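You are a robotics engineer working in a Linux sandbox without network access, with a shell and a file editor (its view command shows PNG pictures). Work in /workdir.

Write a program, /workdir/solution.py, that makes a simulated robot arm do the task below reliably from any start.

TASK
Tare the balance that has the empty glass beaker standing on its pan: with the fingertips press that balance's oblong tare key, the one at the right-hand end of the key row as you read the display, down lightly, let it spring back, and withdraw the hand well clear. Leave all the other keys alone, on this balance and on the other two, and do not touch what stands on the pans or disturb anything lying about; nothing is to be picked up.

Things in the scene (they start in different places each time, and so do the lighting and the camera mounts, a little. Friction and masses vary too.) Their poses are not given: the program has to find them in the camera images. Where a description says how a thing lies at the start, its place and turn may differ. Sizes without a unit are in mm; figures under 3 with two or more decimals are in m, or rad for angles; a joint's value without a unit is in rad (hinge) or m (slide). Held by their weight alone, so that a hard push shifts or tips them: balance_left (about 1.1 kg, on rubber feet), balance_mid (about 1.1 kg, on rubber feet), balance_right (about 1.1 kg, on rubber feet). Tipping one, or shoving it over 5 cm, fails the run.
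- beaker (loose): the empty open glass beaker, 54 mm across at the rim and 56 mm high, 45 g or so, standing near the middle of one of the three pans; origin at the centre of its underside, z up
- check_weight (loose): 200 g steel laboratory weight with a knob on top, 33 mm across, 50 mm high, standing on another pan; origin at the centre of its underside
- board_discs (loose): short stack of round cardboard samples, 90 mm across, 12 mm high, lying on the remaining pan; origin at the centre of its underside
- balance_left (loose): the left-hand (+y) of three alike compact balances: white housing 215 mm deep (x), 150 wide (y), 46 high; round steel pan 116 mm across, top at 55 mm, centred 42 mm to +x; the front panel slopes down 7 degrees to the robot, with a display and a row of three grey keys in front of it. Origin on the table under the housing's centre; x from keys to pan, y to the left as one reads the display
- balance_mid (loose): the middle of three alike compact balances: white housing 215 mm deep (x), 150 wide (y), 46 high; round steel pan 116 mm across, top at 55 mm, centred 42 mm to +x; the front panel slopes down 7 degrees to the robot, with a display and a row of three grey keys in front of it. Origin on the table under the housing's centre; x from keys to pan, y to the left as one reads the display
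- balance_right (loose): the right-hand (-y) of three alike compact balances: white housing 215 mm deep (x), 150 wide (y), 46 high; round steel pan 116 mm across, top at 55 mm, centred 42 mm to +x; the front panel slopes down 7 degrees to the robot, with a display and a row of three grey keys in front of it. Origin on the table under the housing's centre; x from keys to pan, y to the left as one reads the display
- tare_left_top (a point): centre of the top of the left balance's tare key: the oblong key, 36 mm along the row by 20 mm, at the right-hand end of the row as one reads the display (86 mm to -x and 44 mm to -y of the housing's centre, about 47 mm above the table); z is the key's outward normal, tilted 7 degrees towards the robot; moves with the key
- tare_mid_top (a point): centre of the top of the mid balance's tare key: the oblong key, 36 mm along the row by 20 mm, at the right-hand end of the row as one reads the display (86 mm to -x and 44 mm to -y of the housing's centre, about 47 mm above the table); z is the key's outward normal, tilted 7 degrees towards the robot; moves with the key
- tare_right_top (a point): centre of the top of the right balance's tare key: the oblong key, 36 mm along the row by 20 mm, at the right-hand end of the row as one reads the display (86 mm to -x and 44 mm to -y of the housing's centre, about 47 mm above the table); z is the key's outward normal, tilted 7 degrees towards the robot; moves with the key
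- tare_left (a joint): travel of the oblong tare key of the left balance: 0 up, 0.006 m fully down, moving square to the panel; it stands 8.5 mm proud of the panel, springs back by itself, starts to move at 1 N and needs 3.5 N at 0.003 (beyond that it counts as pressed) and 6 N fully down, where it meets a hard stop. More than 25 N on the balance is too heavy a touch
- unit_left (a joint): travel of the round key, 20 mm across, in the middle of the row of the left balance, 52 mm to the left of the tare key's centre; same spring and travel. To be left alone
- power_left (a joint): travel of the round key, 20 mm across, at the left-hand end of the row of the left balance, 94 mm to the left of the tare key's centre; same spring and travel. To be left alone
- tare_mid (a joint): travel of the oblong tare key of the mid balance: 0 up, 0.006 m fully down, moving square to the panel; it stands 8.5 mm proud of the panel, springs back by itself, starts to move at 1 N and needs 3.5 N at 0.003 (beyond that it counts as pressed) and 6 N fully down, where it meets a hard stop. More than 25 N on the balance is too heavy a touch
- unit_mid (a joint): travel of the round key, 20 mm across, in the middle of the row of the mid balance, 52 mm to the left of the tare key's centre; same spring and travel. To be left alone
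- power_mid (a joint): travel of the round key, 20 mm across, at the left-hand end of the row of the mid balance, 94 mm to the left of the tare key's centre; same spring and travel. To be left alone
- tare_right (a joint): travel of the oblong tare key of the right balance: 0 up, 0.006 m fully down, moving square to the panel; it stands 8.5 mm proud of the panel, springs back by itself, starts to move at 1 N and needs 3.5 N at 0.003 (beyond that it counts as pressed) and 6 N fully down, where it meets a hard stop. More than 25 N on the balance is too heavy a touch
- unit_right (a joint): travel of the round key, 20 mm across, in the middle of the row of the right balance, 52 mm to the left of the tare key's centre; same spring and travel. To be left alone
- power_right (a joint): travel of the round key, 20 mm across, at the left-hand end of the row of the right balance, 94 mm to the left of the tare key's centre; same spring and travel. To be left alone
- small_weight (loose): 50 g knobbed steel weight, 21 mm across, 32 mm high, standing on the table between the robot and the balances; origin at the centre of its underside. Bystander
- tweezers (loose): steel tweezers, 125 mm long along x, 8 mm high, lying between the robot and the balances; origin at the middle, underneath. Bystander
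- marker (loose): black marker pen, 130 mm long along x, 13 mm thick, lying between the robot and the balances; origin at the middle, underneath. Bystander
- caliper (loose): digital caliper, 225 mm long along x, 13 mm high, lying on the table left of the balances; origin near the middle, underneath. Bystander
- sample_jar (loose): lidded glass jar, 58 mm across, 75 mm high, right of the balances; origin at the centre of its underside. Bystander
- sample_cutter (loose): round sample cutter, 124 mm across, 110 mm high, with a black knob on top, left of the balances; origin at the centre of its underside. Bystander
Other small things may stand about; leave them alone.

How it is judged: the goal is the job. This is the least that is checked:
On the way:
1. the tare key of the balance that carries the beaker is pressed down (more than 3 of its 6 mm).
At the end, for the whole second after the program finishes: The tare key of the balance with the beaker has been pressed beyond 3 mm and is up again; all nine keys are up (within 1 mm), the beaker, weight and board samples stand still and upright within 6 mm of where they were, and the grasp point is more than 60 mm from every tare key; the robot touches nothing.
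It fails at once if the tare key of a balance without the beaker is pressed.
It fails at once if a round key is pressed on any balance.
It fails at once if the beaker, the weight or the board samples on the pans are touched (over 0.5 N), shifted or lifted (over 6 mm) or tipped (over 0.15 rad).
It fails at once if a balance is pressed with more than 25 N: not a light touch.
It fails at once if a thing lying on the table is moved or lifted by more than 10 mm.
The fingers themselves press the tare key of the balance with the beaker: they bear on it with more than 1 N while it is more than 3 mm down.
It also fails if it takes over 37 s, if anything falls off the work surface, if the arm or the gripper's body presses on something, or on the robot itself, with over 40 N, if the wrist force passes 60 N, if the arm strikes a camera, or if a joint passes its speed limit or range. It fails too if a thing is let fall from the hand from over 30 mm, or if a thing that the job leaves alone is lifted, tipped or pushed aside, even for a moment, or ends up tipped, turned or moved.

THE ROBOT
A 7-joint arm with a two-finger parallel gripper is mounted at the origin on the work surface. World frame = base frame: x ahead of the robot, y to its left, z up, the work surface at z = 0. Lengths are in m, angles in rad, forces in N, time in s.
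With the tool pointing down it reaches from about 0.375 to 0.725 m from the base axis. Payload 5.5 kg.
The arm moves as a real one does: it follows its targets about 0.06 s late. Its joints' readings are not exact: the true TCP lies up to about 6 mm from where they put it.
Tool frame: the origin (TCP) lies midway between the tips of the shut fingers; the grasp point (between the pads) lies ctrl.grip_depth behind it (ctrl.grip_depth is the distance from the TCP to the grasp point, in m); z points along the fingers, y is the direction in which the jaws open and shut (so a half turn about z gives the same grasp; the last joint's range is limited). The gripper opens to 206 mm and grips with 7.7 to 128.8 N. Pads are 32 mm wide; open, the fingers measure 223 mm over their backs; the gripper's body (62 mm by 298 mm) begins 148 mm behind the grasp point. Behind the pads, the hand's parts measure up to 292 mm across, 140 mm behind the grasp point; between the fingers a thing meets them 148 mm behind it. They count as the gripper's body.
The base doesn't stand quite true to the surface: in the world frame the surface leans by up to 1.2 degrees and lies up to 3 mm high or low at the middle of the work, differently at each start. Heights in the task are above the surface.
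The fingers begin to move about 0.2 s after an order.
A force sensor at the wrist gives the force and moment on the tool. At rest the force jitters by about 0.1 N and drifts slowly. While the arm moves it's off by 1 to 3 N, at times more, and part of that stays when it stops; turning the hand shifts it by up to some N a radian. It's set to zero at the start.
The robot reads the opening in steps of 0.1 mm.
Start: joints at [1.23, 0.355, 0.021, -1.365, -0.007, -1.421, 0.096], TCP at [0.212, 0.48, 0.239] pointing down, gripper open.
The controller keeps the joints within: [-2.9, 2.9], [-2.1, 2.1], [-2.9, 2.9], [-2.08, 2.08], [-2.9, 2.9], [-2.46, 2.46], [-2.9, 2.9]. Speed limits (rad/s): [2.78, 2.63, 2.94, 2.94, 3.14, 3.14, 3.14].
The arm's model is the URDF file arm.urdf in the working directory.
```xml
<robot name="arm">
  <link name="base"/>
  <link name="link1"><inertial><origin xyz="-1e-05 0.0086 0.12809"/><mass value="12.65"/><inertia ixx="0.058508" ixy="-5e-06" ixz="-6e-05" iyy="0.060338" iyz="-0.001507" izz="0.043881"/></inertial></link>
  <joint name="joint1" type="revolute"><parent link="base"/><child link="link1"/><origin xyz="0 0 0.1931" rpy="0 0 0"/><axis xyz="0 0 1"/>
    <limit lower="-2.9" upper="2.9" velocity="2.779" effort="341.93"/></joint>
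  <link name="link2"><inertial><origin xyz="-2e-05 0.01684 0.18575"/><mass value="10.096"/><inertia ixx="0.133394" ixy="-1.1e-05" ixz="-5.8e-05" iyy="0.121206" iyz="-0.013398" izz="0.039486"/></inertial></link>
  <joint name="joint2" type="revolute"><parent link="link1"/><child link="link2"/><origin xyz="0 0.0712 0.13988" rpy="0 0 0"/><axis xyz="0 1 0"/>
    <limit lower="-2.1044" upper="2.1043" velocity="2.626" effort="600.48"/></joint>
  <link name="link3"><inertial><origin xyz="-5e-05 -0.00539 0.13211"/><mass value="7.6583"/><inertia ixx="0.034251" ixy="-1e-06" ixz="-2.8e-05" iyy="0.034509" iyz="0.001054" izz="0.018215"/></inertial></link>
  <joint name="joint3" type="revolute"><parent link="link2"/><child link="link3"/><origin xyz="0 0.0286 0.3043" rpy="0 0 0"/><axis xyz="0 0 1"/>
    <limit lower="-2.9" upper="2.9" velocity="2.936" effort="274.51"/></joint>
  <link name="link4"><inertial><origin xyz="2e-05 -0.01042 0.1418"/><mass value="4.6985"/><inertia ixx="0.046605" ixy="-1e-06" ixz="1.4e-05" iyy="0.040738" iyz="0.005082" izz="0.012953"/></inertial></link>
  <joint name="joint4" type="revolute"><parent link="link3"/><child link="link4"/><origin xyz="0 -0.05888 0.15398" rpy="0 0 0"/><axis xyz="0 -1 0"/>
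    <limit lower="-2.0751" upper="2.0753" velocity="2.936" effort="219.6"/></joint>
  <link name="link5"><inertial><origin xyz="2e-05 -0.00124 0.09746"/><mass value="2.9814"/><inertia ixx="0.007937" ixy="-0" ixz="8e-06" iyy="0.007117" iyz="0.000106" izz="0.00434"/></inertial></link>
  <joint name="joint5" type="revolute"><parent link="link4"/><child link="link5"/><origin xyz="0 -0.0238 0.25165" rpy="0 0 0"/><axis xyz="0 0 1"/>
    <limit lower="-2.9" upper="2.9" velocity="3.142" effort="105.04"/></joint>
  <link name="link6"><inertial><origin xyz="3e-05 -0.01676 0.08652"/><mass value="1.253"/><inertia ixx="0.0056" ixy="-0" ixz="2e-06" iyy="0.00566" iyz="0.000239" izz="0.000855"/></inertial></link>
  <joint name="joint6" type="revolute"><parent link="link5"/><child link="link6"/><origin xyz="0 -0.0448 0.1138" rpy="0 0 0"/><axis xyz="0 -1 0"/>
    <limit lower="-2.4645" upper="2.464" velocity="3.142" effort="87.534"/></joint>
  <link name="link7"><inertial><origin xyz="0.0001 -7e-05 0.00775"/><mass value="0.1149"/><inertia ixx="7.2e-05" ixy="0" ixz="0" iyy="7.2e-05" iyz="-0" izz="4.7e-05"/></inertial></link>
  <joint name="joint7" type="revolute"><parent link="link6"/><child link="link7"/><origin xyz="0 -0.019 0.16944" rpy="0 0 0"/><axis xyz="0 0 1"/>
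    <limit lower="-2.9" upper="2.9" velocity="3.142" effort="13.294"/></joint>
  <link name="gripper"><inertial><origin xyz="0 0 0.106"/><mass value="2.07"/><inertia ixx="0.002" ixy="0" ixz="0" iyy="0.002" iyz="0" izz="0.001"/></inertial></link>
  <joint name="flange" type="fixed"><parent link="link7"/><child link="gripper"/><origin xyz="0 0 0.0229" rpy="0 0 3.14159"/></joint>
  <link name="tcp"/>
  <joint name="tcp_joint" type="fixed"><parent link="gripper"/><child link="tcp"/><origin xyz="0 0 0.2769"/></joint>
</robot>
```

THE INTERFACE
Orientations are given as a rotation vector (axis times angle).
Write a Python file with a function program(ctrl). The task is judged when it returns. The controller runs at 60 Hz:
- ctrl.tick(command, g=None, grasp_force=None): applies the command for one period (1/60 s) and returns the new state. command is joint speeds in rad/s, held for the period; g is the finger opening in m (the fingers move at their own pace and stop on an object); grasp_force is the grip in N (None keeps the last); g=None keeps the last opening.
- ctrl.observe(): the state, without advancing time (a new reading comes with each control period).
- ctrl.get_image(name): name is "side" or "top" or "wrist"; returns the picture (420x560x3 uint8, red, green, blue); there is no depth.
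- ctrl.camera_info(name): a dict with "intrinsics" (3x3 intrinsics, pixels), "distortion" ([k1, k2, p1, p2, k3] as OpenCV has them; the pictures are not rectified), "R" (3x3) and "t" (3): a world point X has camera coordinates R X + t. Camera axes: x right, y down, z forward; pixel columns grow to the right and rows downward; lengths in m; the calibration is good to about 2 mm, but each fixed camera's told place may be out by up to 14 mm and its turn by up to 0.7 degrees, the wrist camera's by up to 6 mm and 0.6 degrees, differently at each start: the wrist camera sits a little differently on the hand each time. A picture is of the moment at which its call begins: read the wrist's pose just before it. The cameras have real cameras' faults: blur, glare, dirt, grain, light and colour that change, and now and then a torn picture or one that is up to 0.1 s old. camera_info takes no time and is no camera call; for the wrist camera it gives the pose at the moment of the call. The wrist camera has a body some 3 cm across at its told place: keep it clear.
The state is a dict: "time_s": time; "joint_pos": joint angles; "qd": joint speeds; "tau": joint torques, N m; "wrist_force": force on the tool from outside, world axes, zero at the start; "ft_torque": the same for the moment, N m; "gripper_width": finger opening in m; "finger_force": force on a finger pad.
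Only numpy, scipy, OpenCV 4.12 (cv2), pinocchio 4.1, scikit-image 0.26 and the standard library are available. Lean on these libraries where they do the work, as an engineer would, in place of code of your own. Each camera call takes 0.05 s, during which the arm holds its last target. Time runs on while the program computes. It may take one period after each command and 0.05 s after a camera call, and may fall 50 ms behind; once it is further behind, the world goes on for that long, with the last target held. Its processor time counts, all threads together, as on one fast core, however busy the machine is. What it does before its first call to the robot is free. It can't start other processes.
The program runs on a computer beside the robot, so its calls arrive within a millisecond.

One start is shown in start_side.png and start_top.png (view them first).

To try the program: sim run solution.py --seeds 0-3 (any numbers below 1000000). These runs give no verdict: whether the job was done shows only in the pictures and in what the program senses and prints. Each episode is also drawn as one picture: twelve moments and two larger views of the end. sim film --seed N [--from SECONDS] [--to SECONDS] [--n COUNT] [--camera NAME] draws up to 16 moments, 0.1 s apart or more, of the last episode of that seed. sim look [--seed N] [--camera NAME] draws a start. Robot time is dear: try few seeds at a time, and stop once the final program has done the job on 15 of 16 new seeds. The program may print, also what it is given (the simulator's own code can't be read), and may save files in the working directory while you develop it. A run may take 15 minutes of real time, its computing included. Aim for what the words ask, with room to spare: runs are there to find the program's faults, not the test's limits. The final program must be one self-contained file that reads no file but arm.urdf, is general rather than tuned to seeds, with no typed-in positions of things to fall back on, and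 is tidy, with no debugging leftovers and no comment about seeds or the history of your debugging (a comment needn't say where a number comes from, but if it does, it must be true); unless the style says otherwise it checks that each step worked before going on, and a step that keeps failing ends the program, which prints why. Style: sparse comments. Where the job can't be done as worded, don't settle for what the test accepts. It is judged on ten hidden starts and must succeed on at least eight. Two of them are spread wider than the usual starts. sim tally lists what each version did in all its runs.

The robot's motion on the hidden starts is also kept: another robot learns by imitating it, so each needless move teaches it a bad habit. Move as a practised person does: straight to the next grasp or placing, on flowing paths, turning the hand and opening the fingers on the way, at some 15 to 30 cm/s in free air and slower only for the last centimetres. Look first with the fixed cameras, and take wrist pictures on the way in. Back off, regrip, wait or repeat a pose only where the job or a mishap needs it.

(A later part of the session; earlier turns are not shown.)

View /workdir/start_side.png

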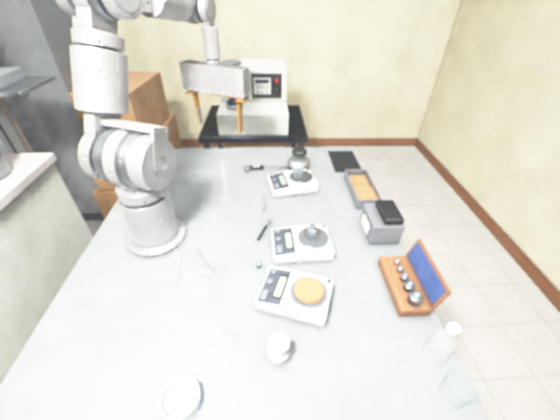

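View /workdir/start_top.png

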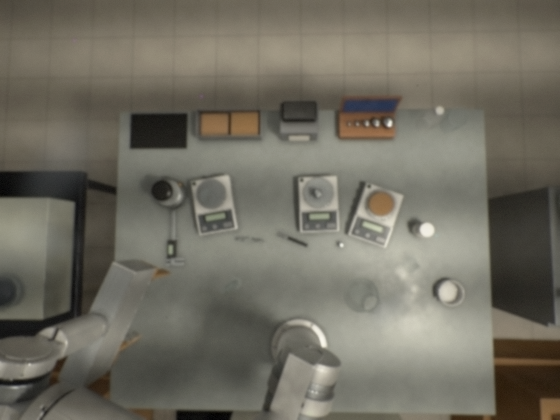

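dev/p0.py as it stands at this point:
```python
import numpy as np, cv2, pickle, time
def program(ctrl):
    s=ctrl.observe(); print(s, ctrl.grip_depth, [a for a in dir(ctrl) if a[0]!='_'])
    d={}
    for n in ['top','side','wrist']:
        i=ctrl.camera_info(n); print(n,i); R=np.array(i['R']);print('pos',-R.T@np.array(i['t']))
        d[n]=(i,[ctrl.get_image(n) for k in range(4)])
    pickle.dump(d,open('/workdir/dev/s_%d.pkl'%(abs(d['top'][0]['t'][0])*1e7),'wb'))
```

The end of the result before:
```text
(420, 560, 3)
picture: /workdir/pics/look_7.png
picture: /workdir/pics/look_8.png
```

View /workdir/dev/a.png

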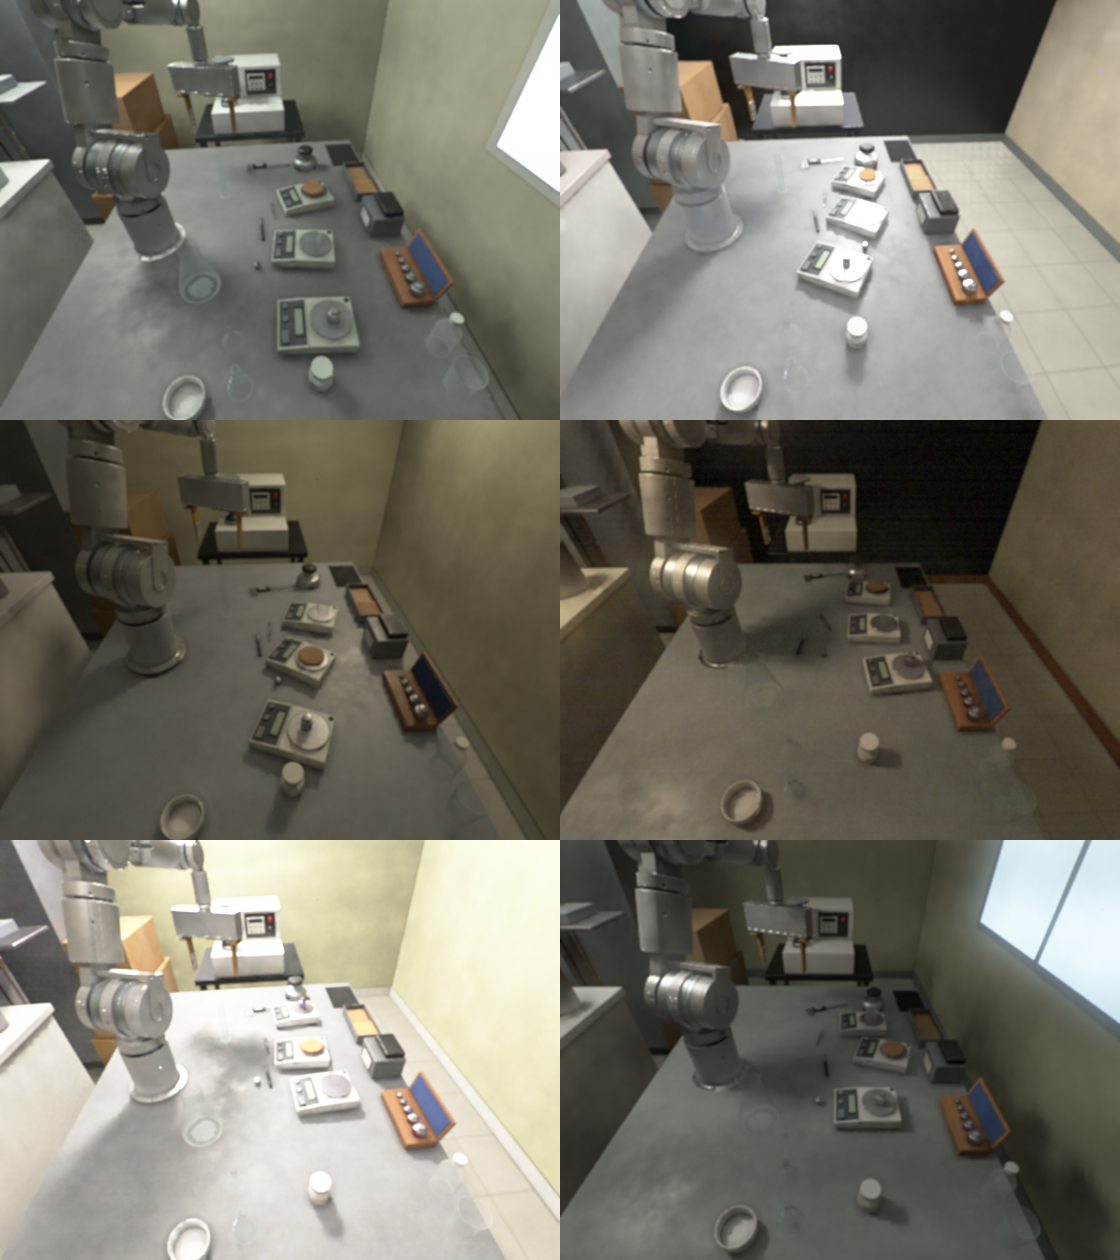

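```bash
cd /workdir; mkdir -p dev/d; mv dev/s_360903.pkl dev/d/
cat > dev/p0.py <<'E'
import numpy as np, pickle
def program(ctrl):
    d={}
    for n,c in [('top',3),('side',3),('wrist',1)]:
        i=ctrl.camera_info(n)
        d[n]=(i,[ctrl.get_image(n) for k in range(c)])
    f='/workdir/dev/d/s_%d.pkl'%(abs(d['top'][0]['t'][0])*1e7)
    print(f,ctrl.observe()['joint_pos'].round(2),[(-d[n][0]['R'].T@d[n][0]['t']).round(3) for n in d])
    pickle.dump(d,open(f,'wb'))
E
sim run dev/p0.py --seeds 1-11 | grep -v -e peaks -e printed
python3 -c "
import cv2,numpy as np,glob,pickle
F=sorted(glob.glob('dev/d/*'));print(F)
I=[cv2.resize(np.mean(pickle.load(open(f,'rb'))['top'][1],0).astype('u1')[130:320,130:450],None,fx=2,fy=2,interpolation=cv2.INTER_CUBIC) for f in F]
cv2.imwrite('dev/a.png',np.vstack([np.hstack(I[i:i+3]) for i in (0,3,6,9)])[...,::-1])"
```

View /workdir/dev/a.png

```text
seed 1: ran (1.65 s)
    /workdir/dev/d/s_630889.pkl [ 1.23  0.36  0.02 -1.37 -0.01 -1.42  0.1 ] [array([0.433, 0.047, 1.221]), array([ 0.465, -0.836,  0.795]), array([0.239, 0.56 , 0.495])]
seed 2: ran (1.65 s)
    /workdir/dev/d/s_241488.pkl [ 1.23  0.36  0.02 -1.37 -0.01 -1.42  0.1 ] [array([0.426, 0.042, 1.233]), array([ 0.447, -0.839,  0.804]), array([0.239, 0.56 , 0.495])]
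seed 3: ran (1.65 s)
    /workdir/dev/d/s_379355.pkl [ 1.23  0.36  0.02 -1.37 -0.01 -1.42  0.1 ] [array([0.418, 0.036, 1.229]), array([ 0.416, -0.823,  0.774]), array([0.239, 0.56 , 0.495])]
seed 4: ran (1.65 s)
    /workdir/dev/d/s_488719.pkl [ 1.23  0.36  0.02 -1.37 -0.01 -1.42  0.1 ] [array([0.429, 0.036, 1.223]), array([ 0.476, -0.863,  0.815]), array([0.239, 0.56 , 0.495])]
seed 5: ran (1.65 s)
    /workdir/dev/d/s_428376.pkl [ 1.23  0.36  0.02 -1.37 -0.01 -1.42  0.1 ] [array([0.427, 0.034, 1.209]), array([ 0.43 , -0.854,  0.787]), array([0.239, 0.56 , 0.495])]
seed 6: ran (1.65 s)
    /workdir/dev/d/s_158802.pkl [ 1.23  0.36  0.02 -1.37 -0.01 -1.42  0.1 ] [array([0.467, 0.027, 1.22 ]), array([ 0.46 , -0.845,  0.798]), array([0.239, 0.56 , 0.495])]
seed 7: ran (1.65 s)
    /workdir/dev/d/s_355176.pkl [ 1.23  0.36  0.02 -1.37 -0.01 -1.42  0.1 ] [array([0.396, 0.013, 1.206]), array([ 0.424, -0.863,  0.79 ]), array([0.239, 0.56 , 0.495])]
seed 8: ran (1.65 s)
    /workdir/dev/d/s_60649.pkl [ 1.23  0.36  0.02 -1.37 -0.01 -1.42  0.1 ] [array([0.457, 0.05 , 1.222]), array([ 0.47 , -0.851,  0.824]), array([0.239, 0.56 , 0.495])]
seed 9: ran (1.65 s)
    /workdir/dev/d/s_555635.pkl [ 1.23  0.36  0.02 -1.37 -0.01 -1.42  0.1 ] [array([0.448, 0.056, 1.228]), array([ 0.474, -0.825,  0.804]), array([0.239, 0.56 , 0.495])]
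seed 10: ran (1.65 s)
    /workdir/dev/d/s_172559.pkl [ 1.23  0.36  0.02 -1.37 -0.01 -1.42  0.1 ] [array([0.471, 0.019, 1.233]), array([ 0.479, -0.83 ,  0.818]), array([0.239, 0.56 , 0.495])]
seed 11: ran (1.65 s)
    /workdir/dev/d/s_531972.pkl [ 1.23  0.36  0.02 -1.37 -0.01 -1.42  0.1 ] [array([0.41 , 0.043, 1.23 ]), array([ 0.455, -0.847,  0.832]), array([0.239, 0.56 , 0.495])]
11 run
['dev/d/s_158802.pkl', 'dev/d/s_172559.pkl', 'dev/d/s_241488.pkl', 'dev/d/s_355176.pkl', 'dev/d/s_360903.pkl', 'dev/d/s_379355.pkl', 'dev/d/s_428376.pkl', 'dev/d/s_488719.pkl', 'dev/d/s_531972.pkl', 'dev/d/s_555635.pkl', 'dev/d/s_60649.pkl', 'dev/d/s_630889.pkl']
```

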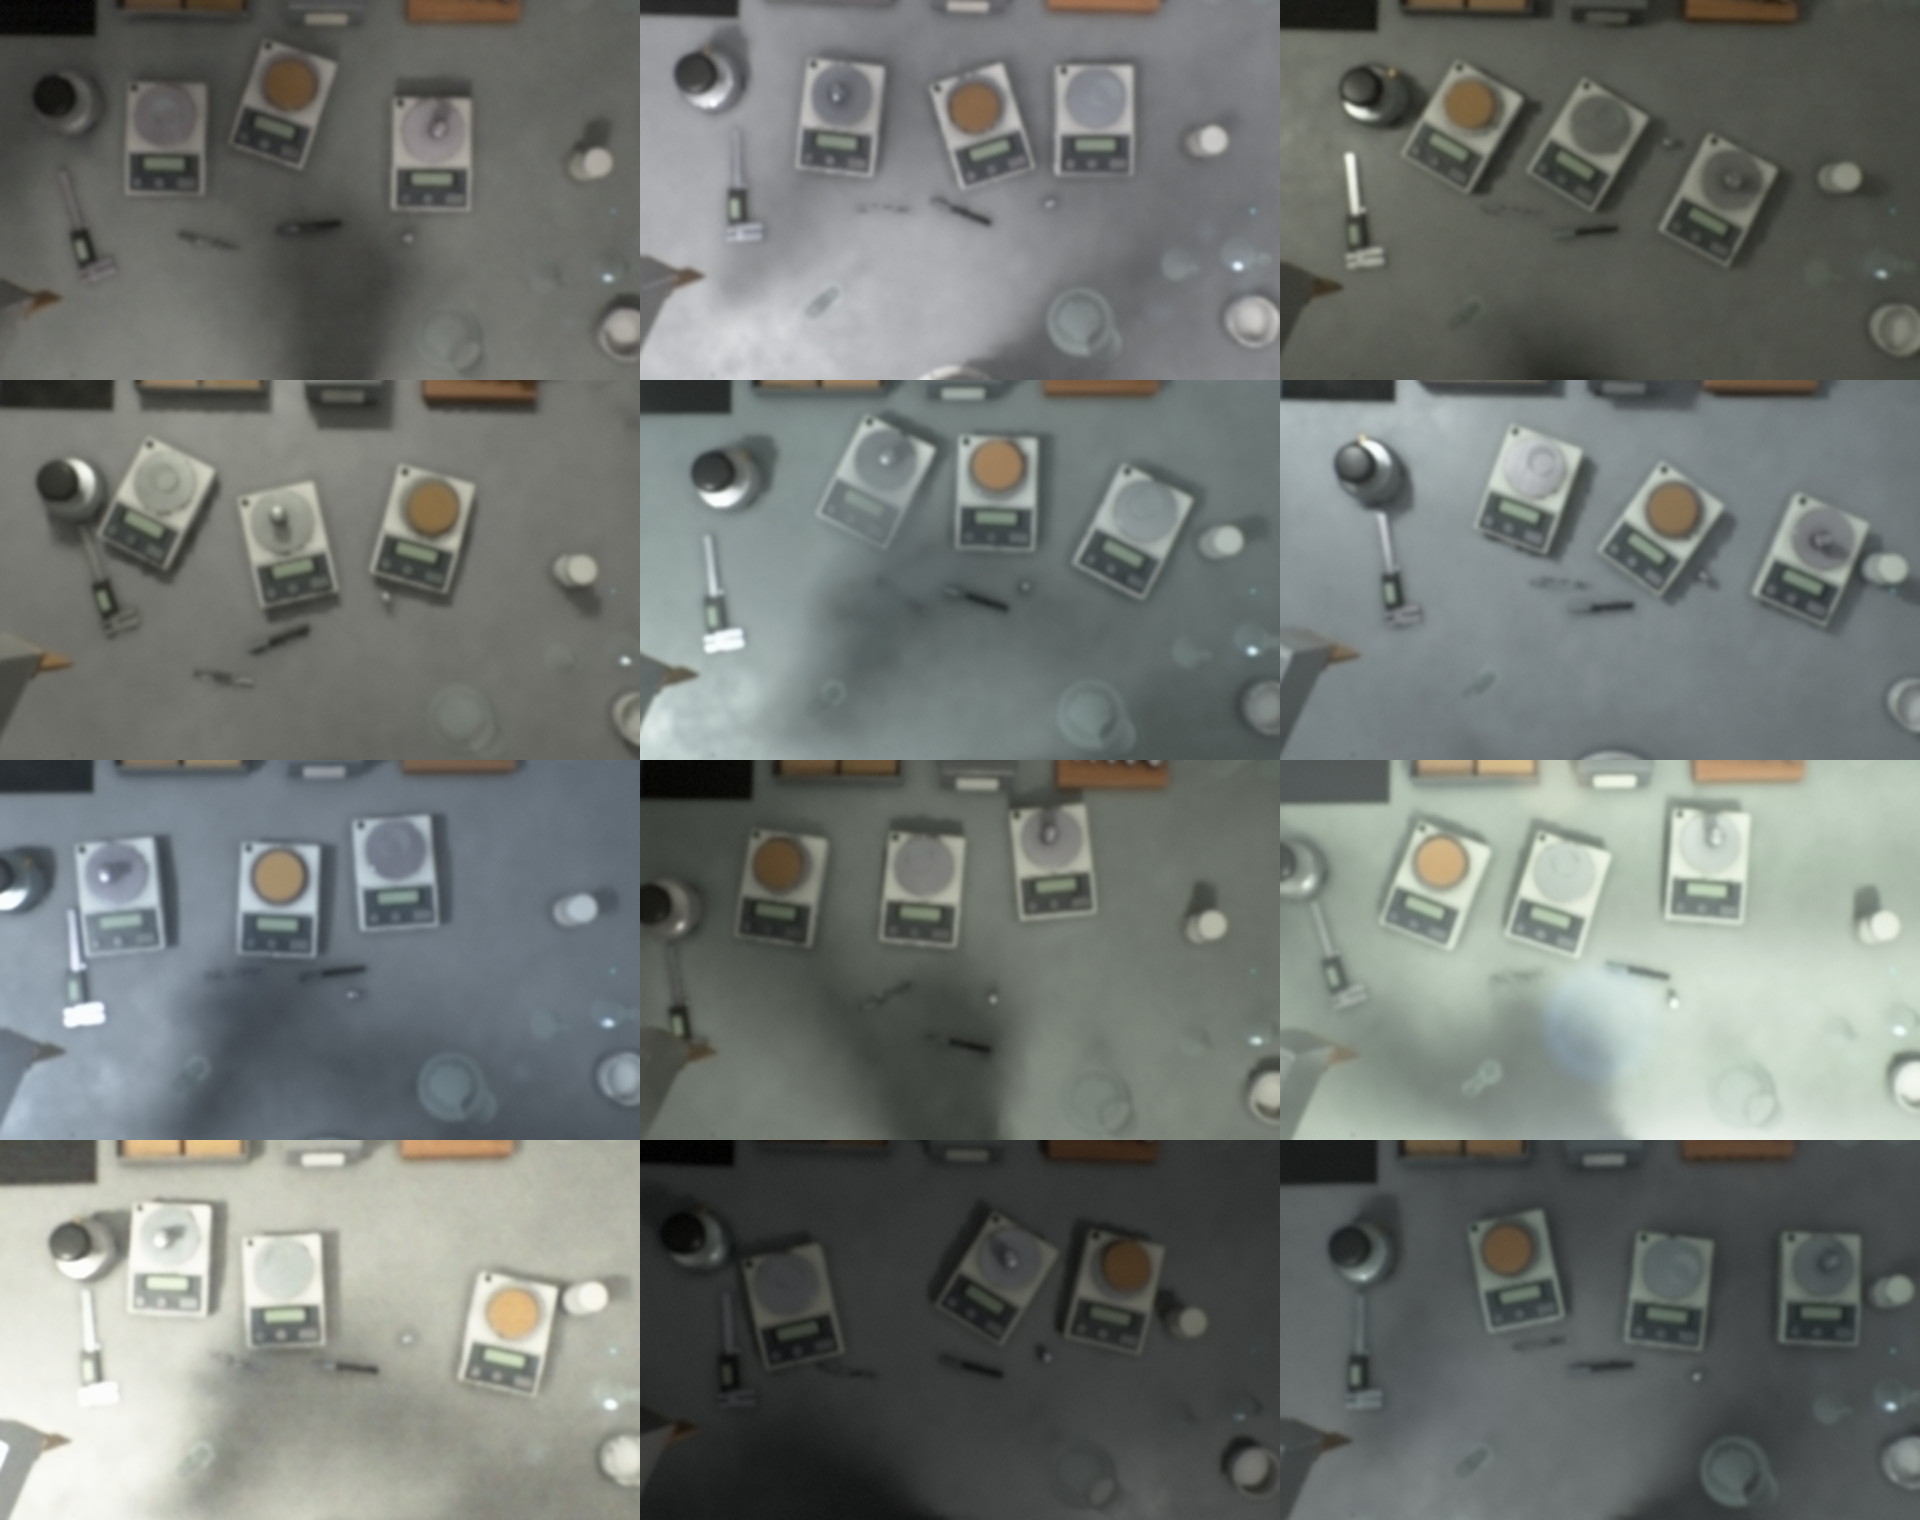

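```bash
cd /workdir; cat > dev/vis.py <<'E'
import numpy as np, cv2, pinocchio as pin
cv2.setNumThreads(1)
def project(cam,P):
    c=P@cam['R'].T+cam['t']; x,y=c[...,0]/c[...,2],c[...,1]/c[...,2]
    k1,k2,p1,p2,k3=cam['distortion'];r=x*x+y*y;f=1+r*(k1+r*(k2+r*k3));K=cam['intrinsics']
    return np.stack([K[0,0]*x*f+K[0,2],K[1,1]*y*f+K[1,2]],-1).astype('f4')
def grid(xs,ys,z):
    X,Y=np.meshgrid(xs,ys,indexing='ij');return np.stack([X,Y,0*X+z],-1)
def samp(img,cam,P): return cv2.remap(img,project(cam,P),None,cv2.INTER_LINEAR,borderMode=cv2.BORDER_REPLICATE)
def shade(x,y):
    v=np.full(x.shape,.5,'f4')
    v[(abs(x)<.1075)&(abs(y)<.075)]=.85
    v[np.hypot(x-.042,y)<.058]=.58
    v[(abs(x+.065)<.037)&(abs(y)<.068)]=.25
    v[(abs(x+.047)<.012)&(abs(y)<.039)]=.7
    v[(abs(x+.086)<.01)&(abs(y+.044)<.018)]=.42
    for c in(.008,.05): v[np.hypot(x+.086,y-c)<.01]=.42
    return v
def band(a): return cv2.GaussianBlur(a,(0,0),.7)-cv2.GaussianBlur(a,(0,0),4)
def find(img,cam):
    s=.004;xs=np.arange(.2,.9,s);ys=np.arange(-.65,.65,s)
    g=band(np.log(samp(img.mean(2),cam,grid(xs,ys,.045))+10))
    u=np.arange(-30,31)*s;U,V=np.meshgrid(u,u,indexing='ij');A=np.radians(np.arange(-60,61,4))
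    S=np.array([cv2.matchTemplate(g,band(cv2.GaussianBlur(shade(U*np.cos(a)+V*np.sin(a),V*np.cos(a)-U*np.sin(a)),(0,0),1)),cv2.TM_CCOEFF_NORMED) for a in A])
    B=S.max(0);o=[]
    for k in range(4):
        _,m,_,(j,i)=cv2.minMaxLoc(B);o.append((xs[i+30],ys[j+30],A[S[:,i,j].argmax()],m));cv2.circle(B,(j,i),33,-1,-1)
    return o
if __name__=='__main__':
    import glob,pickle,time
    np.set_printoptions(precision=3,suppress=True,linewidth=150)
    rows=[]
    for f in sorted(glob.glob('dev/d/*')):
        d=pickle.load(open(f,'rb'));I={n:np.mean(d[n][1],0).astype('f4') for n in d};t=time.time()
        o=find(I['top'],d['top'][0]);t=time.time()-t
        row=[];rad=[]
        for x,y,a,m in sorted(o[:3],key=lambda b:-b[1]):
            R=pin.rpy.rpyToMatrix(0,0,a);p=np.array([x,y,0]);rad.append(np.linalg.norm(R@[-.086,-.044,0]+p))
            for n in('top','side'): row.append(samp(I[n],d[n][0],grid(np.arange(.12,-.12,-.0015),np.arange(.12,-.1,-.0015),.05)@R.T+p))
        print(f,np.array(o)[:,3],np.degrees(np.array(o)[:3,2]),np.array(rad),round(t,3));r=np.hstack(row);rows.append(r)
    cv2.imwrite('dev/a.png',np.hstack([np.vstack(rows[:6]),np.vstack(rows[6:12])])[...,::-1])
E
python3 dev/vis.py
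```

View /workdir/dev/a.png

```text
dev/d/s_158802.pkl [0.91  0.869 0.856 0.282] [-20.   0.   0.] [0.554 0.556 0.534] 0.067
dev/d/s_172559.pkl [0.888 0.879 0.866 0.305] [20.  0. -4.] [0.544 0.525 0.589] 0.054
dev/d/s_241488.pkl [0.818 0.804 0.735 0.384] [-28. -32. -32.] [0.592 0.486 0.437] 0.065
dev/d/s_355176.pkl [0.797 0.73  0.667 0.289] [-16.  16. -24.] [0.609 0.454 0.503] 0.072
dev/d/s_360903.pkl [0.866 0.826 0.734 0.322] [-28.  -4. -28.] [0.589 0.552 0.56 ] 0.061
dev/d/s_379355.pkl [0.84  0.778 0.73  0.348] [-36. -24. -20.] [0.545 0.454 0.551] 0.062
dev/d/s_428376.pkl [0.823 0.813 0.627 0.283] [-4.  4.  4.] [0.605 0.482 0.56 ] 0.06
dev/d/s_488719.pkl [0.896 0.885 0.831 0.284] [-8. -4.  8.] [0.618 0.512 0.607] 0.066
dev/d/s_531972.pkl [0.85  0.826 0.79  0.26 ] [-20. -16.  -4.] [0.606 0.491 0.586] 0.064
dev/d/s_555635.pkl [0.806 0.777 0.65  0.318] [-12.   0.  -4.] [0.615 0.488 0.53 ] 0.064
dev/d/s_60649.pkl [0.788 0.772 0.731 0.271] [ 12. -12. -28.] [0.51  0.488 0.57 ] 0.063
dev/d/s_630889.pkl [0.86  0.824 0.809 0.331] [-8. 12. -4.] [0.534 0.472 0.627] 0.064
[ WARN:0@1.336] global loadsave.cpp:1063 imwrite_ Unsupported depth image for selected encoder is fallbacked to CV_8U.
```

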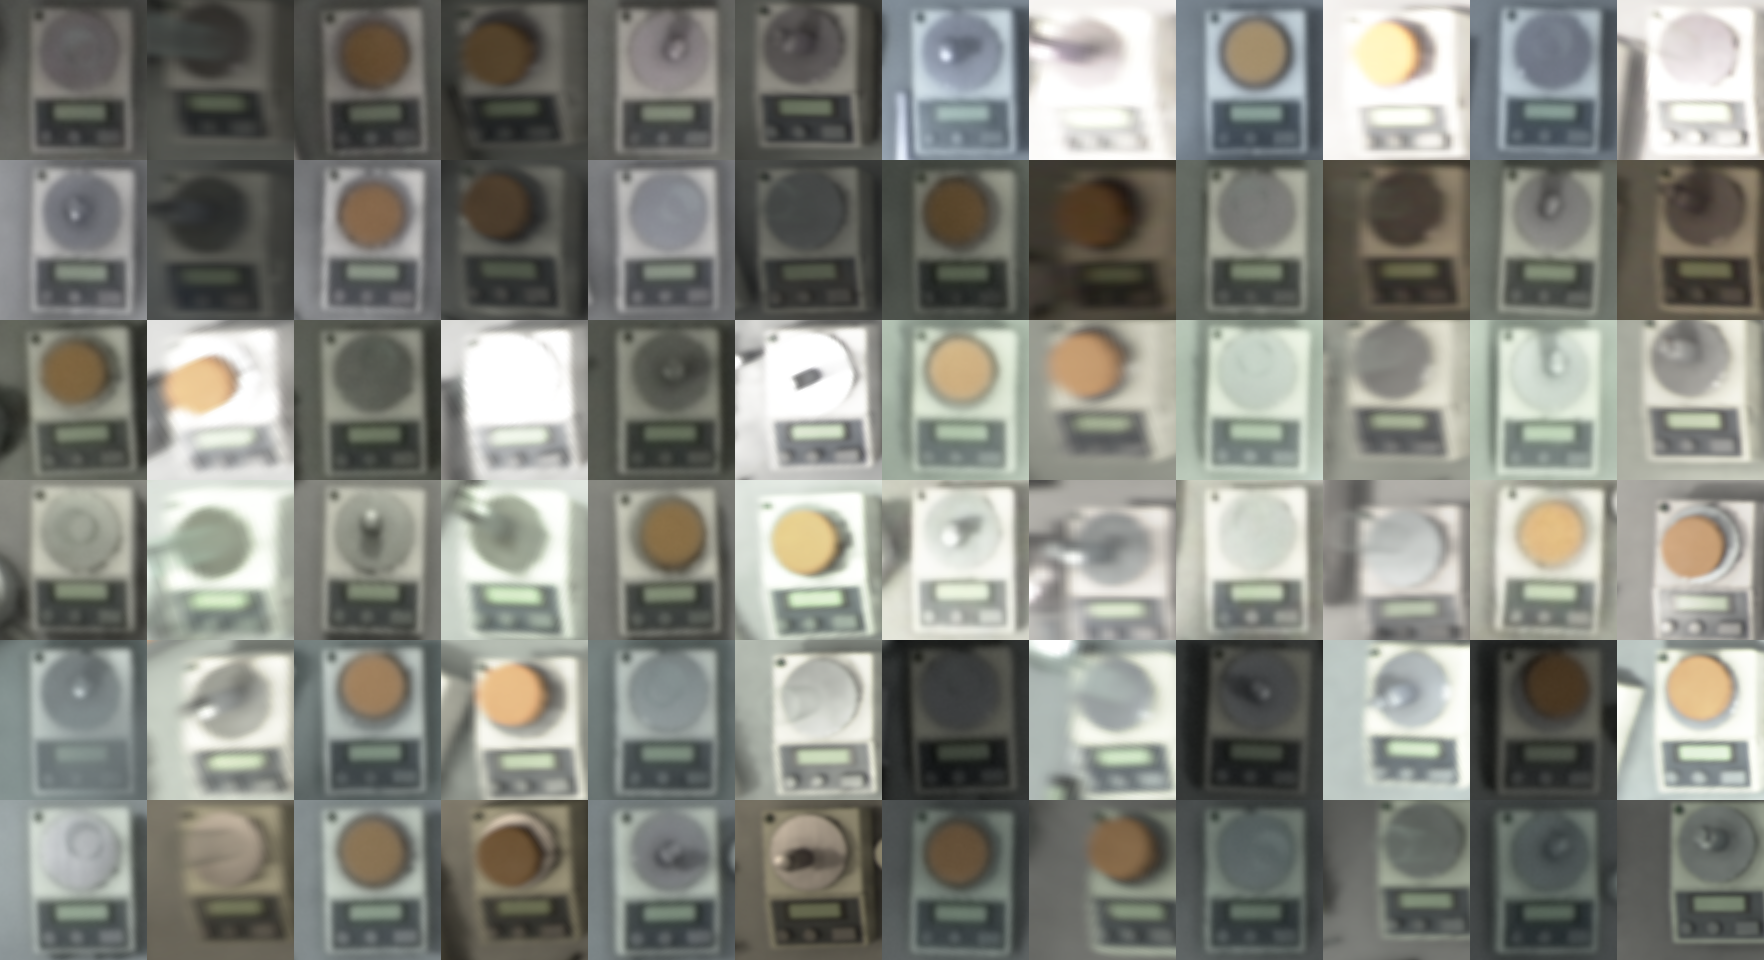

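```bash
cd /workdir; mkdir -p dev/l; time (for s in $(seq 20 79); do f=$(sim look --seed $s --camera top | awk '{print $2}'); mv $f dev/l/top_$s.png; done)
cat > dev/cl.py <<'E'
import sys;sys.path.insert(0,'dev')
from vis import *
import glob,pickle
np.set_printoptions(precision=3,suppress=True,linewidth=170)
def feats(img,cam,x,y,a):
    s=.003;R=pin.rpy.rpyToMatrix(0,0,a);m=12
    G=grid(np.arange(-36-m,37+m)*s,np.arange(-25-m,26+m)*s,.046);G[...,2]=np.interp(G[...,0],[-.107,-.026,-.016],[.036,.046,.055])
    v=samp(img,cam,G@R.T+[x,y,0]);g=G[m:-m,m:-m];T=cv2.GaussianBlur(shade(g[...,0],g[...,1]),(0,0),1.5)
    _,sc,_,(j,i)=cv2.minMaxLoc(cv2.matchTemplate(v.mean(2),T,cv2.TM_CCOEFF_NORMED))
    v=v[i:i+T.shape[0],j:j+T.shape[1]];gr=v.mean(2);r=np.hypot(g[...,0]-.042,g[...,1])
    pan=r<.036;hs=(r>.064)&(g[...,0]>-.02)&(abs(g[...,1])<.068)&(g[...,0]<.1)
    c=np.log(np.median(v[pan],0)+5)-np.log(np.median(v[hs],0)+5)
    b=cv2.GaussianBlur(gr,(0,0),1)
    return c[0]-c[2],b[pan].std()/gr.std(),sc,v
rows=[]
for f in sorted(glob.glob('dev/d/*'))+sorted(glob.glob('dev/l/*')):
    if f.endswith('pkl'): d=pickle.load(open(f,'rb'));I={n:np.mean(d[n][1],0).astype('f4') for n in('top','side')}
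    else: I={'top':cv2.imread(f)[...,::-1].astype('f4')}
    o=find(I['top'],d['top'][0]);s=f[6:]+' %.2f %.2f'%(o[2][3],o[3][3])
    o=sorted(o[:3],key=lambda b:-b[1])
    for n in I:
        F=[feats(I[n],d[n][0],*b[:3]) for b in o];A=np.array([x[:3] for x in F]);k=A[:,0].argmax();c=np.delete(A[:,1],k)
        s+=f' | {A[:,0]} {c} ratio {c.max()/c.min():.1f} {A[:,2].min():.2f}'
        if f.endswith('png'): rows.append((c.max()/c.min(),np.hstack([x[3][::-1,::-1] for x in F])))
    print(s, np.degrees([b[2] for b in o]), np.array([np.linalg.norm(pin.rpy.rpyToMatrix(0,0,b[2])@[-.086,-.044,0]+[b[0],b[1],0]) for b in o]).round(2))
rows.sort(key=lambda r:r[0]);r=[x[1] for x in rows[:12]]
cv2.imwrite('dev/a.png',cv2.resize(np.vstack([np.hstack(r[i:i+3]) for i in(0,3,6,9)]),None,fx=3,fy=3)[...,::-1].astype('u1'))
E
python3 dev/cl.py
```

View /workdir/dev/a.png

```text
s_158802.pkl 0.86 0.28 | [-0.044  0.552 -0.038] [0.168 0.555] ratio 3.3 0.81 | [-0.041  0.512 -0.029] [0.269 0.457] ratio 1.7 0.71 [  0. -20.   0.] [0.55 0.56 0.53]
s_172559.pkl 0.87 0.30 | [-0.086  0.521 -0.082] [0.32  0.098] ratio 3.3 0.87 | [-0.037  0.419 -0.072] [0.292 0.071] ratio 4.1 0.68 [-4. 20.  0.] [0.54 0.52 0.59]
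s_241488.pkl 0.74 0.38 | [ 0.541 -0.015 -0.015] [0.11  0.276] ratio 2.5 0.85 | [ 0.429  0.    -0.007] [0.    0.856] ratio inf 0.66 [-32. -32. -28.] [0.59 0.49 0.44]
s_355176.pkl 0.67 0.29 | [-0.021 -0.017  0.531] [0.136 0.662] ratio 4.9 0.82 | [0.029 0.036 0.449] [0.144 0.252] ratio 1.7 0.76 [-24.  16. -16.] [0.61 0.45 0.5 ]
s_360903.pkl 0.73 0.32 | [-0.04   0.524 -0.06 ] [0.566 0.099] ratio 5.7 0.73 | [-0.008  0.471 -0.016] [0.608 0.346] ratio 1.8 0.70 [-28.  -4. -28.] [0.59 0.55 0.56]
s_379355.pkl 0.73 0.35 | [-0.035  0.457 -0.04 ] [0.239 0.412] ratio 1.7 0.78 | [-0.039  0.412 -0.043] [0.272 1.002] ratio 3.7 0.60 [-20. -36. -24.] [0.54 0.45 0.55]
s_428376.pkl 0.63 0.28 | [-0.055  0.488 -0.05 ] [0.912 0.091] ratio 10.0 0.75 | [0.059 0.276 0.026] [1.095 0.4  ] ratio 2.7 0.36 [ 4. -4.  4.] [0.6  0.48 0.56]
s_488719.pkl 0.83 0.28 | [ 0.552 -0.048 -0.045] [0.087 0.504] ratio 5.8 0.81 | [ 0.539 -0.007 -0.033] [0.092 0.425] ratio 4.6 0.73 [-8. -4.  8.] [0.62 0.51 0.61]
s_531972.pkl 0.79 0.26 | [ 0.395 -0.035 -0.034] [0.079 0.428] ratio 5.4 0.82 | [ 0.436 -0.05  -0.022] [0.091 0.376] ratio 4.1 0.77 [-20. -16.  -4.] [0.61 0.49 0.59]
s_555635.pkl 0.65 0.32 | [-0.015 -0.02   0.458] [1.025 0.091] ratio 11.3 0.76 | [-0.056 -0.058  0.43 ] [0.507 0.308] ratio 1.6 0.45 [ -4.   0. -12.] [0.61 0.49 0.53]
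s_60649.pkl 0.73 0.27 | [-0.117 -0.111  0.57 ] [0.077 0.585] ratio 7.6 0.77 | [-0.085 -0.092  0.445] [0.202 0.472] ratio 2.3 0.75 [ 12. -28. -12.] [0.51 0.49 0.57]
s_630889.pkl 0.81 0.33 | [ 0.543 -0.071 -0.081] [0.178 0.359] ratio 2.0 0.68 | [ 0.507 -0.062 -0.071] [0.215 0.606] ratio 2.8 0.48 [12. -8. -4.] [0.53 0.47 0.63]
top_20.png 0.76 0.27 | [-0.055 -0.051  0.485] [0.357 0.227] ratio 1.6 0.49 [ 12.  24. -20.] [0.54 0.63 0.58]
top_21.png 0.49 0.31 | [ 0.4   -0.019 -0.018] [0.836 0.184] ratio 4.6 0.59 [-24. -28.   0.] [0.64 0.52 0.55]
top_22.png 0.70 0.30 | [ 0.44  -0.053 -0.055] [0.741 0.165] ratio 4.5 0.72 [  0.   8. -16.] [0.53 0.57 0.51]
top_23.png 0.50 0.30 | [-0.072  0.479 -0.083] [0.148 0.743] ratio 5.0 0.51 [-16.   4.   8.] [0.57 0.47 0.64]
top_24.png 0.62 0.32 | [ 0.556 -0.006 -0.009] [0.707 0.117] ratio 6.1 0.68 [ -8. -24.  -8.] [0.57 0.47 0.51]
top_25.png 0.51 0.33 | [ 0.479 -0.042 -0.038] [0.206 0.784] ratio 3.8 0.53 [12. 24. 32.] [0.47 0.52 0.7 ]
top_26.png 0.84 0.28 | [-0.073  0.512 -0.061] [0.241 0.126] ratio 1.9 0.79 [20.  0.  8.] [0.47 0.51 0.64]
top_27.png 0.71 0.30 | [-0.055  0.534 -0.057] [0.149 0.735] ratio 4.9 0.75 [ 20. -20. -20.] [0.55 0.58 0.52]
top_28.png 0.55 0.30 | [ 0.548 -0.04  -0.032] [0.12  0.879] ratio 7.3 0.57 [-12.  16.  16.] [0.5  0.45 0.62]
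top_29.png 0.71 0.34 | [ 0.548 -0.042 -0.052] [0.115 0.277] ratio 2.4 0.82 [-28. -24. -12.] [0.58 0.43 0.46]
top_30.png 0.59 0.35 | [ 0.522 -0.023 -0.026] [0.573 0.3  ] ratio 1.9 0.54 [  4. -16.   8.] [0.49 0.51 0.56]
top_31.png 0.81 0.31 | [-0.008  0.51   0.023] [0.166 0.402] ratio 2.4 0.81 [-20.   0.  28.] [0.59 0.45 0.65]
top_32.png 0.41 0.34 | [-0.011  0.516 -0.011] [0.976 0.107] ratio 9.1 0.48 [-12.   4.   0.] [0.61 0.56 0.59]
top_33.png 0.80 0.31 | [-0.002 -0.002  0.531] [0.375 0.045] ratio 8.3 0.89 [ -4.   4. -20.] [0.54 0.57 0.65]
top_34.png 0.58 0.34 | [-0.037  0.524 -0.035] [0.467 0.217] ratio 2.2 0.62 [-8.  0. -4.] [0.52 0.47 0.51]
top_35.png 0.84 0.31 | [ 0.52  -0.051 -0.049] [0.1   0.476] ratio 4.8 0.79 [24. 24. -4.] [0.45 0.47 0.61]
top_36.png 0.74 0.31 | [-0.063 -0.071  0.505] [0.126 0.768] ratio 6.1 0.80 [-32. -16. -32.] [0.52 0.47 0.58]
top_37.png 0.68 0.29 | [ 0.403 -0.025 -0.041] [0.536 0.069] ratio 7.7 0.86 [28. -4. 32.] [0.48 0.46 0.64]
top_38.png 0.59 0.34 | [-0.069  0.517 -0.056] [0.156 0.833] ratio 5.3 0.66 [ -8. -20. -36.] [0.52 0.58 0.54]
top_39.png 0.52 0.31 | [ 0.285 -0.052  0.03 ] [0.83 0.06] ratio 13.7 0.49 [ -8. -28.   4.] [0.5  0.53 0.55]
top_40.png 0.75 0.30 | [-0.028  0.504 -0.032] [0.174 0.372] ratio 2.1 0.80 [-24.  -4. -12.] [0.55 0.44 0.54]
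top_41.png 0.65 0.29 | [ 0.399 -0.021 -0.038] [0.219 0.675] ratio 3.1 0.53 [24. 16. 24.] [0.56 0.56 0.67]
top_42.png 0.66 0.31 | [ 0.516 -0.029 -0.021] [0.713 0.218] ratio 3.3 0.83 [ 4. -8. 12.] [0.54 0.47 0.57]
top_43.png 0.81 0.31 | [-0.07   0.543 -0.072] [0.557 0.09 ] ratio 6.2 0.82 [16. -4. 16.] [0.58 0.53 0.62]
top_44.png 0.65 0.33 | [ 0.423 -0.037 -0.04 ] [0.776 0.114] ratio 6.8 0.80 [32. -8. 12.] [0.42 0.55 0.57]
top_45.png 0.78 0.29 | [ 0.489 -0.083 -0.081] [0.365 0.141] ratio 2.6 0.70 [20.  4. 20.] [0.55 0.49 0.62]
top_46.png 0.81 0.28 | [-0.057  0.659 -0.051] [0.255 0.196] ratio 1.3 0.73 [-4.  0. -8.] [0.64 0.56 0.54]
top_47.png 0.61 0.33 | [-0.032  0.595 -0.035] [0.755 0.098] ratio 7.7 0.65 [-20.   8.   4.] [0.54 0.51 0.57]
top_48.png 0.79 0.36 | [ 0.525 -0.005 -0.005] [0.076 0.274] ratio 3.6 0.87 [ -8. -12. -28.] [0.54 0.48 0.53]
top_49.png 0.63 0.33 | [-0.015  0.503 -0.015] [0.83 0.09] ratio 9.2 0.71 [-12.   0. -12.] [0.52 0.46 0.5 ]
top_50.png 0.73 0.30 | [-0.034 -0.033  0.591] [0.423 0.189] ratio 2.2 0.69 [24. 12. 24.] [0.62 0.5  0.55]
top_51.png 0.81 0.33 | [ 0.565 -0.076 -0.06 ] [0.259 0.291] ratio 1.1 0.75 [12. 28. 32.] [0.45 0.5  0.63]
top_52.png 0.58 0.29 | [-0.058  0.585 -0.074] [0.09  1.075] ratio 11.9 0.62 [-4. -4. 12.] [0.52 0.43 0.57]
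top_53.png 0.62 0.28 | [-0.038  0.513 -0.025] [0.172 0.776] ratio 4.5 0.72 [16. 12.  0.] [0.52 0.51 0.62]
top_54.png 0.74 0.28 | [-0.039  0.537 -0.032] [0.172 0.426] ratio 2.5 0.78 [ 28. -24.  -4.] [0.59 0.49 0.54]
top_55.png 0.84 0.27 | [-0.015 -0.017  0.557] [0.105 0.301] ratio 2.9 0.83 [-4.  0. 24.] [0.6  0.56 0.59]
top_56.png 0.83 0.29 | [-0.028 -0.016  0.498] [0.419 0.061] ratio 6.9 0.84 [24. 12. 28.] [0.59 0.57 0.64]
top_57.png 0.82 0.29 | [-0.048 -0.041  0.614] [0.166 0.322] ratio 1.9 0.78 [  0.  -4. -20.] [0.51 0.5  0.64]
top_58.png 0.81 0.35 | [-0.049  0.524 -0.04 ] [0.102 0.472] ratio 4.6 0.87 [-24.  -8.   0.] [0.57 0.49 0.59]
top_59.png 0.59 0.29 | [-0.041 -0.045  0.504] [0.908 0.121] ratio 7.5 0.66 [  0.  24. -16.] [0.62 0.59 0.61]
top_60.png 0.64 0.28 | [-0.068 -0.069  0.56 ] [0.542 0.214] ratio 2.5 0.69 [-4. -4. -8.] [0.49 0.46 0.64]
top_61.png 0.62 0.31 | [-0.04  -0.049  0.532] [0.782 0.186] ratio 4.2 0.63 [ 4. 12. 12.] [0.59 0.51 0.52]
top_62.png 0.78 0.34 | [-0.068 -0.07   0.489] [0.522 0.12 ] ratio 4.3 0.75 [ 12.  32. -20.] [0.51 0.55 0.5 ]
top_63.png 0.64 0.28 | [ 0.521 -0.05  -0.059] [0.143 0.538] ratio 3.8 0.79 [8. 0. 8.] [0.63 0.54 0.63]
top_64.png 0.80 0.27 | [ 0.485 -0.044 -0.042] [0.097 0.317] ratio 3.3 0.84 [ 4. 16. 12.] [0.53 0.54 0.63]
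top_65.png 0.69 0.29 | [-0.068 -0.063  0.564] [0.41 0.13] ratio 3.1 0.81 [-20. -24. -36.] [0.57 0.51 0.41]
top_66.png 0.80 0.27 | [-0.115 -0.085  0.547] [0.199 0.424] ratio 2.1 0.82 [12.  8.  4.] [0.62 0.55 0.54]
top_67.png 0.68 0.34 | [-0.045  0.626 -0.042] [0.248 0.404] ratio 1.6 0.74 [ -4. -32. -44.] [0.55 0.52 0.42]
top_68.png 0.64 0.29 | [-0.037  0.43  -0.034] [0.179 1.216] ratio 6.8 0.68 [24.  8. 16.] [0.58 0.56 0.68]
top_69.png 0.64 0.30 | [ 0.57  -0.093 -0.078] [0.117 0.813] ratio 7.0 0.73 [8. 0. 8.] [0.53 0.46 0.51]
top_70.png 0.69 0.30 | [-0.014 -0.015  0.49 ] [0.159 0.661] ratio 4.2 0.73 [ 12. -28.   8.] [0.56 0.47 0.66]
top_71.png 0.78 0.34 | [ 0.495 -0.053 -0.055] [0.094 0.316] ratio 3.4 0.79 [-20. -36. -32.] [0.58 0.44 0.5 ]
top_72.png 0.74 0.29 | [ 0.395 -0.062 -0.019] [0.663 0.074] ratio 9.0 0.84 [-16.  -8.  -8.] [0.55 0.46 0.53]
top_73.png 0.48 0.29 | [ 0.567 -0.009 -0.026] [0.142 0.837] ratio 5.9 0.54 [  0. -28. -32.] [0.6  0.47 0.54]
top_74.png 0.53 0.35 | [-0.063  0.468 -0.062] [0.716 0.155] ratio 4.6 0.57 [24. 28. 36.] [0.45 0.47 0.67]
top_75.png 0.53 0.31 | [-0.041 -0.042  0.435] [0.124 0.767] ratio 6.2 0.61 [ 20.   0. -16.] [0.43 0.53 0.62]
top_76.png 0.76 0.28 | [-0.045 -0.048  0.334] [0.132 0.705] ratio 5.3 0.66 [ 12.  32. -48.] [0.61 0.51 0.52]
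top_77.png 0.67 0.38 | [-0.024 -0.03   0.517] [0.154 0.747] ratio 4.8 0.77 [-12. -24.   0.] [0.61 0.43 0.59]
top_78.png 0.59 0.29 | [-0.04   0.479 -0.081] [0.871 0.07 ] ratio 12.4 0.78 [  4. -16. -16.] [0.6  0.49 0.56]
top_79.png 0.73 0.32 | [-0.024  0.515 -0.019] [0.67  0.251] ratio 2.7 0.86 [-24. -12.  -4.] [0.58 0.45 0.55]

real	4m18.966s
user	0m2.635s
sys	0m0.723s
/workdir/dev/cl.py:23: RuntimeWarning: divide by zero encountered in scalar divide
  s+=f' | {A[:,0]} {c} ratio {c.max()/c.min():.1f} {A[:,2].min():.2f}'
```

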